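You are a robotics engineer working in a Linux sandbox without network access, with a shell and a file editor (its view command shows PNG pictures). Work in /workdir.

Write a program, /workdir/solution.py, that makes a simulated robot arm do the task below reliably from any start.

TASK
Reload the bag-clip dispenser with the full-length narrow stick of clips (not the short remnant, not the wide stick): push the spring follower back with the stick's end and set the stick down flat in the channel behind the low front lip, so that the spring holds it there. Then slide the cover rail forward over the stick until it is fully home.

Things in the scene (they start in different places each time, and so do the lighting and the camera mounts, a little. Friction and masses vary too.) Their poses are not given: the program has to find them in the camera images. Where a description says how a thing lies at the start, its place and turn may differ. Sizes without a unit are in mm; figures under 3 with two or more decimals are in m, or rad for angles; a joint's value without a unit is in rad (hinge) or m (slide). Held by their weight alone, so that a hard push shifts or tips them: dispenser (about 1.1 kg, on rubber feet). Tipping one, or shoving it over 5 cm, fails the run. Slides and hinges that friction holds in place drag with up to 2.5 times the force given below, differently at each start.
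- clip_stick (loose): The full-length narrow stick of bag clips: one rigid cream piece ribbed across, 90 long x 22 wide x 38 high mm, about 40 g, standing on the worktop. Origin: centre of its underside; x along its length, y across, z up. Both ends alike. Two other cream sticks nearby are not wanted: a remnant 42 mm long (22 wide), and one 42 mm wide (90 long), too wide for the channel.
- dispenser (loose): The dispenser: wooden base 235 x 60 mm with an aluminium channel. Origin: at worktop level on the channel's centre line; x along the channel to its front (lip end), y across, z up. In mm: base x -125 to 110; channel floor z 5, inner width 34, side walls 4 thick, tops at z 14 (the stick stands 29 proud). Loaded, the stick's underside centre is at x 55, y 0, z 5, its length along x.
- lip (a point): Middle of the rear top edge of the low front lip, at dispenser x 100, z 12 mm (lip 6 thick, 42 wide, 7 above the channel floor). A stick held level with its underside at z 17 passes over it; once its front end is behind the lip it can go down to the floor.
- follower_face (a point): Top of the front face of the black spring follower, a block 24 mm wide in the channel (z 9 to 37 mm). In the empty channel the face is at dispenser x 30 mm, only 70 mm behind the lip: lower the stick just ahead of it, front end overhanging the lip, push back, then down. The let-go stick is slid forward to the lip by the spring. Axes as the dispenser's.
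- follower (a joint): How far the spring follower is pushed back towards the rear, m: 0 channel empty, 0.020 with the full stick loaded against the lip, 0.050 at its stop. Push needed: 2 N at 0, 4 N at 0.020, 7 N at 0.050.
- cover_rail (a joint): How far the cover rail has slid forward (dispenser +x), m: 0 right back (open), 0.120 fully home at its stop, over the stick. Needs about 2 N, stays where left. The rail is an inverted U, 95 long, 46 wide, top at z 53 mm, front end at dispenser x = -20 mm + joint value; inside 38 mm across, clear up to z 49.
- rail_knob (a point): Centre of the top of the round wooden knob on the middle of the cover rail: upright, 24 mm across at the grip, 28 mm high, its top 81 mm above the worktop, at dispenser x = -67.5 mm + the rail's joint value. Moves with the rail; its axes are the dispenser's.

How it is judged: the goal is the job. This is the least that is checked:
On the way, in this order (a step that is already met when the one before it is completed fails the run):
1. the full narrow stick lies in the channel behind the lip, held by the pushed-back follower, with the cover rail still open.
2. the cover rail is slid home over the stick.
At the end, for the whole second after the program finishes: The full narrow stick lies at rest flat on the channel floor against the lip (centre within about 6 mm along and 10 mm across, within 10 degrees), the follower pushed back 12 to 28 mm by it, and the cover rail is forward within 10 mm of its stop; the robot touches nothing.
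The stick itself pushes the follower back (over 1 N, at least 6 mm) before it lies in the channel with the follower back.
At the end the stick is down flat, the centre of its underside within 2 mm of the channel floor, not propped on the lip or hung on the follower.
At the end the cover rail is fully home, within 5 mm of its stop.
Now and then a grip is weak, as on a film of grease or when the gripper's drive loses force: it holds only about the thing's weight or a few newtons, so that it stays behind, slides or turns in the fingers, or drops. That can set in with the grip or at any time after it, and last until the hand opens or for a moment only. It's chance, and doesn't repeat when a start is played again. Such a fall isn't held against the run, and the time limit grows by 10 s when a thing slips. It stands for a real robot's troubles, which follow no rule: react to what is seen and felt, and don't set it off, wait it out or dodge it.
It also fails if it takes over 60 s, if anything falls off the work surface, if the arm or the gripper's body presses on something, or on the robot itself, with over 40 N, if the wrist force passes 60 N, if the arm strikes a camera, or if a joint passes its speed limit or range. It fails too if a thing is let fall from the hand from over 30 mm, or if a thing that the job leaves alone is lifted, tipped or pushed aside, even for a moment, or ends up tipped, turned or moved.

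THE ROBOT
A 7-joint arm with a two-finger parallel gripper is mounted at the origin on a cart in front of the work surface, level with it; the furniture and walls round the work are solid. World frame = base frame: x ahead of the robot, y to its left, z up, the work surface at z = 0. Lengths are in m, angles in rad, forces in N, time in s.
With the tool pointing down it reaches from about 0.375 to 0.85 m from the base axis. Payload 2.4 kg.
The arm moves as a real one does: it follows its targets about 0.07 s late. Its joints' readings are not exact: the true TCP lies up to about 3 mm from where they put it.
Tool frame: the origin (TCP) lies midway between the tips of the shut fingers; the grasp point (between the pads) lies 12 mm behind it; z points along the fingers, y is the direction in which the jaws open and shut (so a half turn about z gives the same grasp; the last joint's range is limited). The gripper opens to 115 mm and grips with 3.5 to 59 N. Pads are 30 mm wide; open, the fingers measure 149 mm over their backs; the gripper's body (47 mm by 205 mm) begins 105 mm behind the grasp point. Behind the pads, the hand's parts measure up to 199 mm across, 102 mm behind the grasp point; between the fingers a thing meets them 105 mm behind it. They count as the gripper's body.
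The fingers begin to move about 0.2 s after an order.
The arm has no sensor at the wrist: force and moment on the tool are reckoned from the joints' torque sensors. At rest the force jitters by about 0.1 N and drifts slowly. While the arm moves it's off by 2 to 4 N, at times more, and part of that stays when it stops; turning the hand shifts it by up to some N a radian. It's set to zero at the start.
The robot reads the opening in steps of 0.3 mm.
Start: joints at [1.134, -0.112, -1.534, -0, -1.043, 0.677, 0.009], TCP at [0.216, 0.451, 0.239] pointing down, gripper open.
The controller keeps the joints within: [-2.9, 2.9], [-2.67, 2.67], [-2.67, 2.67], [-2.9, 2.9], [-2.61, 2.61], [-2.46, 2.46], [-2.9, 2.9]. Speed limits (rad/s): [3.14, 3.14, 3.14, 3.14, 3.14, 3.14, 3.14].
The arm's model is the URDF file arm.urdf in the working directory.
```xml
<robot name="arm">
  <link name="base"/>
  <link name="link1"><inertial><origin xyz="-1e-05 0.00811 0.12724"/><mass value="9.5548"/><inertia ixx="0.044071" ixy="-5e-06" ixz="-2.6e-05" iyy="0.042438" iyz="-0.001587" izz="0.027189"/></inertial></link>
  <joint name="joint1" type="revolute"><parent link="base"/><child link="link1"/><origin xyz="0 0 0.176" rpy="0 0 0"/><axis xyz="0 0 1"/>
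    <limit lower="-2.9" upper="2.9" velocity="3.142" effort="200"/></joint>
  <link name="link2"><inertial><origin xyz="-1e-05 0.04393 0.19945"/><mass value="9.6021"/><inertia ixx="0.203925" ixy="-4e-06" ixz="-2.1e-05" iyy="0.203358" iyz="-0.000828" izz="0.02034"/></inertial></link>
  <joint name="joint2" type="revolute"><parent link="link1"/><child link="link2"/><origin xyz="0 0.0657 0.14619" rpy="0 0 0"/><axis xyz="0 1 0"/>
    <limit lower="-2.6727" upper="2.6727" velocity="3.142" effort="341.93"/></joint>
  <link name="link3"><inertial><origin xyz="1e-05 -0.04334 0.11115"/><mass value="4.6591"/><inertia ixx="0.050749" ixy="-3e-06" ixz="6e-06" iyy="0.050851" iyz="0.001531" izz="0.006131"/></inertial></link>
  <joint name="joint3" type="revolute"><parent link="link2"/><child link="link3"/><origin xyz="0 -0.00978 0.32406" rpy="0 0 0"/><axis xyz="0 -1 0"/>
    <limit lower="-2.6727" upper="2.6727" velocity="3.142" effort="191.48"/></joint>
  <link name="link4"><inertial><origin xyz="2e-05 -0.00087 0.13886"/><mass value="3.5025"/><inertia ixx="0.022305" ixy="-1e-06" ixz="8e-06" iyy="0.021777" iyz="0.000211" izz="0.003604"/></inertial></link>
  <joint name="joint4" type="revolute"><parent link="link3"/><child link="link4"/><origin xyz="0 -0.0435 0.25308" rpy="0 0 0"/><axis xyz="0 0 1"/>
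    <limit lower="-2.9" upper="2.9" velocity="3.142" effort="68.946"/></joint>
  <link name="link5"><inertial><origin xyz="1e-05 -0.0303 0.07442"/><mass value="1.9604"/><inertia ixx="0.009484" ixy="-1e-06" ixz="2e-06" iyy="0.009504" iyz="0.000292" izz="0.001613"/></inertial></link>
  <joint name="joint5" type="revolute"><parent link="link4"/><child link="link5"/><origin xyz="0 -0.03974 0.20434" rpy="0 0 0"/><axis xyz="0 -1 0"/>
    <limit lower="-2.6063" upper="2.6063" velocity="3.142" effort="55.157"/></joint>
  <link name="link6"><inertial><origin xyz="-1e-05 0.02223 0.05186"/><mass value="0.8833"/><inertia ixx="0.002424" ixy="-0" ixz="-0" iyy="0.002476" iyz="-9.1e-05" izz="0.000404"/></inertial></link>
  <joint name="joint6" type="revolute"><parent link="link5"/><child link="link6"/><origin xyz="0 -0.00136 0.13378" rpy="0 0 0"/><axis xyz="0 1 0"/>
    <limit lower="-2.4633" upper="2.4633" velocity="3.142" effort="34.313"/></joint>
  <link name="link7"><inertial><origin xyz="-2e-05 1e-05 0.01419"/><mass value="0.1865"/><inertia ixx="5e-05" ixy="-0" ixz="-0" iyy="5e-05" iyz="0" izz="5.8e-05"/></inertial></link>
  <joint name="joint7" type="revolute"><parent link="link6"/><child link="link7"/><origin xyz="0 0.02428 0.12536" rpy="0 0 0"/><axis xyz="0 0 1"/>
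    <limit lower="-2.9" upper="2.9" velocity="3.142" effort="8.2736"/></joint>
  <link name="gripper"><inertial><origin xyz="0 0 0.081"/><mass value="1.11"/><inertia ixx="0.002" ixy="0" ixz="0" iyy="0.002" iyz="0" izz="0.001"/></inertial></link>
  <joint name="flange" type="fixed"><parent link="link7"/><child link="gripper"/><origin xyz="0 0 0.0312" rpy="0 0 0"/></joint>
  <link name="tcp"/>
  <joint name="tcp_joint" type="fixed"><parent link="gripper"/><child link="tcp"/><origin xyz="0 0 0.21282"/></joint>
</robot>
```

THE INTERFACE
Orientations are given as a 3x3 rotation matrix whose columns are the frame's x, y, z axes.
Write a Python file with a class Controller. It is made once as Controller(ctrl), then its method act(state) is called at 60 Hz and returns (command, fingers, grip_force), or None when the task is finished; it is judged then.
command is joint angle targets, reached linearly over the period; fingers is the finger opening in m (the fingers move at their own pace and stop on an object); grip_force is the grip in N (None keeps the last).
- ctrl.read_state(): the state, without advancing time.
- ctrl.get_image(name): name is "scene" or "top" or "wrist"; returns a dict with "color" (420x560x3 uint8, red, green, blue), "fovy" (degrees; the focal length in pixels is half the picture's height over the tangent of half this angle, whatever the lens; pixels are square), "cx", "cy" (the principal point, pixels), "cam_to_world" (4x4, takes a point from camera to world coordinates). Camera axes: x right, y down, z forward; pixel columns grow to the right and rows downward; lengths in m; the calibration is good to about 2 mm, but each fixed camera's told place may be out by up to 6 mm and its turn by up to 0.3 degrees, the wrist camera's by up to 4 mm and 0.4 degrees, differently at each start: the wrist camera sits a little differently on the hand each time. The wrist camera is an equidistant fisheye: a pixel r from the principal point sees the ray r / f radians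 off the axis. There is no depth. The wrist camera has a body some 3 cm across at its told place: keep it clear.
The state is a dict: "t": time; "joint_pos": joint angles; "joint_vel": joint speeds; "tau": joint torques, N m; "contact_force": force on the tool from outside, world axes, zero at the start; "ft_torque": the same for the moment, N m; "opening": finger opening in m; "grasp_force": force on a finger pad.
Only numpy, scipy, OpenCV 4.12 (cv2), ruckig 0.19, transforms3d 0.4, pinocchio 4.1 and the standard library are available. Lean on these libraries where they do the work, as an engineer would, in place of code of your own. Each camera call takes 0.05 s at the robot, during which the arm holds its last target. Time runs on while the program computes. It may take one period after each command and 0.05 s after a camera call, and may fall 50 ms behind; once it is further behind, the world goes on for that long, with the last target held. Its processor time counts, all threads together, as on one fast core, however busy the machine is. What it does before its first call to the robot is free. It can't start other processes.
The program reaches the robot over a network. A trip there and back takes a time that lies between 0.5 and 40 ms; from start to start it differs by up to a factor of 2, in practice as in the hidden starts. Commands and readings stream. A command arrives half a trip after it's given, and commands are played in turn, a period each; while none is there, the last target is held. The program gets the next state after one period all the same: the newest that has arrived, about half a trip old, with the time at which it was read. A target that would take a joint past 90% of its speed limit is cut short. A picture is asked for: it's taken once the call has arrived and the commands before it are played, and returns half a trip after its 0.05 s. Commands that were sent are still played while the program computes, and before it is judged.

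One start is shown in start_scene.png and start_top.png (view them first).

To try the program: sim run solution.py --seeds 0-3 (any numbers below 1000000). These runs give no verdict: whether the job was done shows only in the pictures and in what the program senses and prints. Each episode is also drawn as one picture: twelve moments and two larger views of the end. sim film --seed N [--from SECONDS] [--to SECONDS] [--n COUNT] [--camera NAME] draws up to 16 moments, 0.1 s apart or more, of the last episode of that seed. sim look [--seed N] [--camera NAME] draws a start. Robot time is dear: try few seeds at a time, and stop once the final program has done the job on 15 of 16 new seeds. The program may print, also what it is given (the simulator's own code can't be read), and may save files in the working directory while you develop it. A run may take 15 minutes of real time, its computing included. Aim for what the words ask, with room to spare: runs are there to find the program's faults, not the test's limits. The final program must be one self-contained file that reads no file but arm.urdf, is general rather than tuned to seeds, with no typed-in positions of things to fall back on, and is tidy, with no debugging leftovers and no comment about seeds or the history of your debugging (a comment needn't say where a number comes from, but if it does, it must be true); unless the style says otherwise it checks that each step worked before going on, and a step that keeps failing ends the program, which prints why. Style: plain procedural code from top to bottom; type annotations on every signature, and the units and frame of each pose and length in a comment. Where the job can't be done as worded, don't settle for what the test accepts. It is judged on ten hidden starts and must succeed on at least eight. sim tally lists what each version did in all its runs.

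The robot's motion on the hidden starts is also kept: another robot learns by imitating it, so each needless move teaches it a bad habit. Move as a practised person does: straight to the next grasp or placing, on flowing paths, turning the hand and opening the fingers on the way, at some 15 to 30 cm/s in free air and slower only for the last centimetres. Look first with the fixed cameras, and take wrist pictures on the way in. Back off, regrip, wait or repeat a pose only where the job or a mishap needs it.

View /workdir/start_scene.png

View /workdir/start_top.png

```bash
cd /workdir; ls -la; cat arm.urdf | head -50; sim --help; nproc; python -V
```

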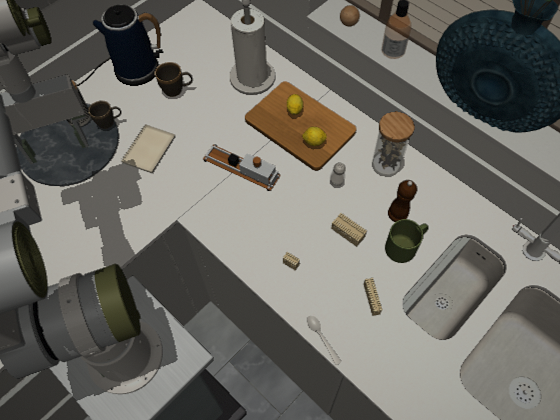

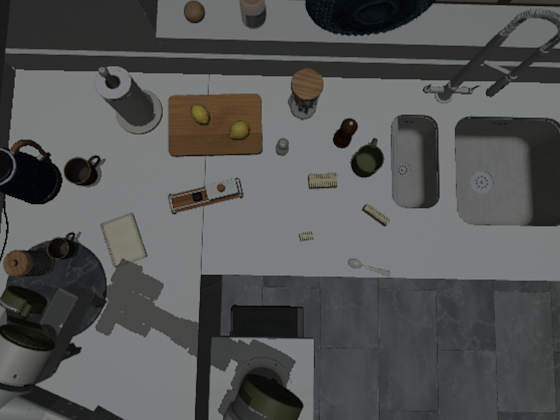

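```text
total 616
drwxr-xr-x  3 agent agent   4096 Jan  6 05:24 .
drwxr-xr-x 23 root  root    4096 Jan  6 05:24 ..
-rw-r--r--  1 agent agent   3492 Jan  1  1970 arm.urdf
drwxr-xr-x  2 agent agent   4096 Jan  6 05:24 pics
-rw-r--r--  1 agent agent 326701 Jan  1  1970 start_scene.png
-rw-r--r--  1 agent agent 286357 Jan  1  1970 start_top.png
<robot name="arm">
  <link name="base"/>
  <link name="link1"><inertial><origin xyz="-1e-05 0.00811 0.12724"/><mass value="9.5548"/><inertia ixx="0.044071" ixy="-5e-06" ixz="-2.6e-05" iyy="0.042438" iyz="-0.001587" izz="0.027189"/></inertial></link>
  <joint name="joint1" type="revolute"><parent link="base"/><child link="link1"/><origin xyz="0 0 0.176" rpy="0 0 0"/><axis xyz="0 0 1"/>
    <limit lower="-2.9" upper="2.9" velocity="3.142" effort="200"/></joint>
  <link name="link2"><inertial><origin xyz="-1e-05 0.04393 0.19945"/><mass value="9.6021"/><inertia ixx="0.203925" ixy="-4e-06" ixz="-2.1e-05" iyy="0.203358" iyz="-0.000828" izz="0.02034"/></inertial></link>
  <joint name="joint2" type="revolute"><parent link="link1"/><child link="link2"/><origin xyz="0 0.0657 0.14619" rpy="0 0 0"/><axis xyz="0 1 0"/>
    <limit lower="-2.6727" upper="2.6727" velocity="3.142" effort="341.93"/></joint>
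  <link name="link3"><inertial><origin xyz="1e-05 -0.04334 0.11115"/><mass value="4.6591"/><inertia ixx="0.050749" ixy="-3e-06" ixz="6e-06" iyy="0.050851" iyz="0.001531" izz="0.006131"/></inertial></link>
  <joint name="joint3" type="revolute"><parent link="link2"/><child link="link3"/><origin xyz="0 -0.00978 0.32406" rpy="0 0 0"/><axis xyz="0 -1 0"/>
    <limit lower="-2.6727" upper="2.6727" velocity="3.142" effort="191.48"/></joint>
  <link name="link4"><inertial><origin xyz="2e-05 -0.00087 0.13886"/><mass value="3.5025"/><inertia ixx="0.022305" ixy="-1e-06" ixz="8e-06" iyy="0.021777" iyz="0.000211" izz="0.003604"/></inertial></link>
  <joint name="joint4" type="revolute"><parent link="link3"/><child link="link4"/><origin xyz="0 -0.0435 0.25308" rpy="0 0 0"/><axis xyz="0 0 1"/>
    <limit lower="-2.9" upper="2.9" velocity="3.142" effort="68.946"/></joint>
  <link name="link5"><inertial><origin xyz="1e-05 -0.0303 0.07442"/><mass value="1.9604"/><inertia ixx="0.009484" ixy="-1e-06" ixz="2e-06" iyy="0.009504" iyz="0.000292" izz="0.001613"/></inertial></link>
  <joint name="joint5" type="revolute"><parent link="link4"/><child link="link5"/><origin xyz="0 -0.03974 0.20434" rpy="0 0 0"/><axis xyz="0 -1 0"/>
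    <limit lower="-2.6063" upper="2.6063" velocity="3.142" effort="55.157"/></joint>
  <link name="link6"><inertial><origin xyz="-1e-05 0.02223 0.05186"/><mass value="0.8833"/><inertia ixx="0.002424" ixy="-0" ixz="-0" iyy="0.002476" iyz="-9.1e-05" izz="0.000404"/></inertial></link>
  <joint name="joint6" type="revolute"><parent link="link5"/><child link="link6"/><origin xyz="0 -0.00136 0.13378" rpy="0 0 0"/><axis xyz="0 1 0"/>
    <limit lower="-2.4633" upper="2.4633" velocity="3.142" effort="34.313"/></joint>
  <link name="link7"><inertial><origin xyz="-2e-05 1e-05 0.01419"/><mass value="0.1865"/><inertia ixx="5e-05" ixy="-0" ixz="-0" iyy="5e-05" iyz="0" izz="5.8e-05"/></inertial></link>
  <joint name="joint7" type="revolute"><parent link="link6"/><child link="link7"/><origin xyz="0 0.02428 0.12536" rpy="0 0 0"/><axis xyz="0 0 1"/>
    <limit lower="-2.9" upper="2.9" velocity="3.142" effort="8.2736"/></joint>
  <link name="gripper"><inertial><origin xyz="0 0 0.081"/><mass value="1.11"/><inertia ixx="0.002" ixy="0" ixz="0" iyy="0.002" iyz="0" izz="0.001"/></inertial></link>
  <joint name="flange" type="fixed"><parent link="link7"/><child link="gripper"/><origin xyz="0 0 0.0312" rpy="0 0 0"/></joint>
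  <link name="tcp"/>
  <joint name="tcp_joint" type="fixed"><parent link="gripper"/><child link="tcp"/><origin xyz="0 0 0.21282"/></joint>
</robot>usage: sim [-h] {run,look,film,tally} ...

positional arguments:
  {run,look,film,tally}

options:
  -h, --help            show this help message and exit
4
Python 3.13.15
```

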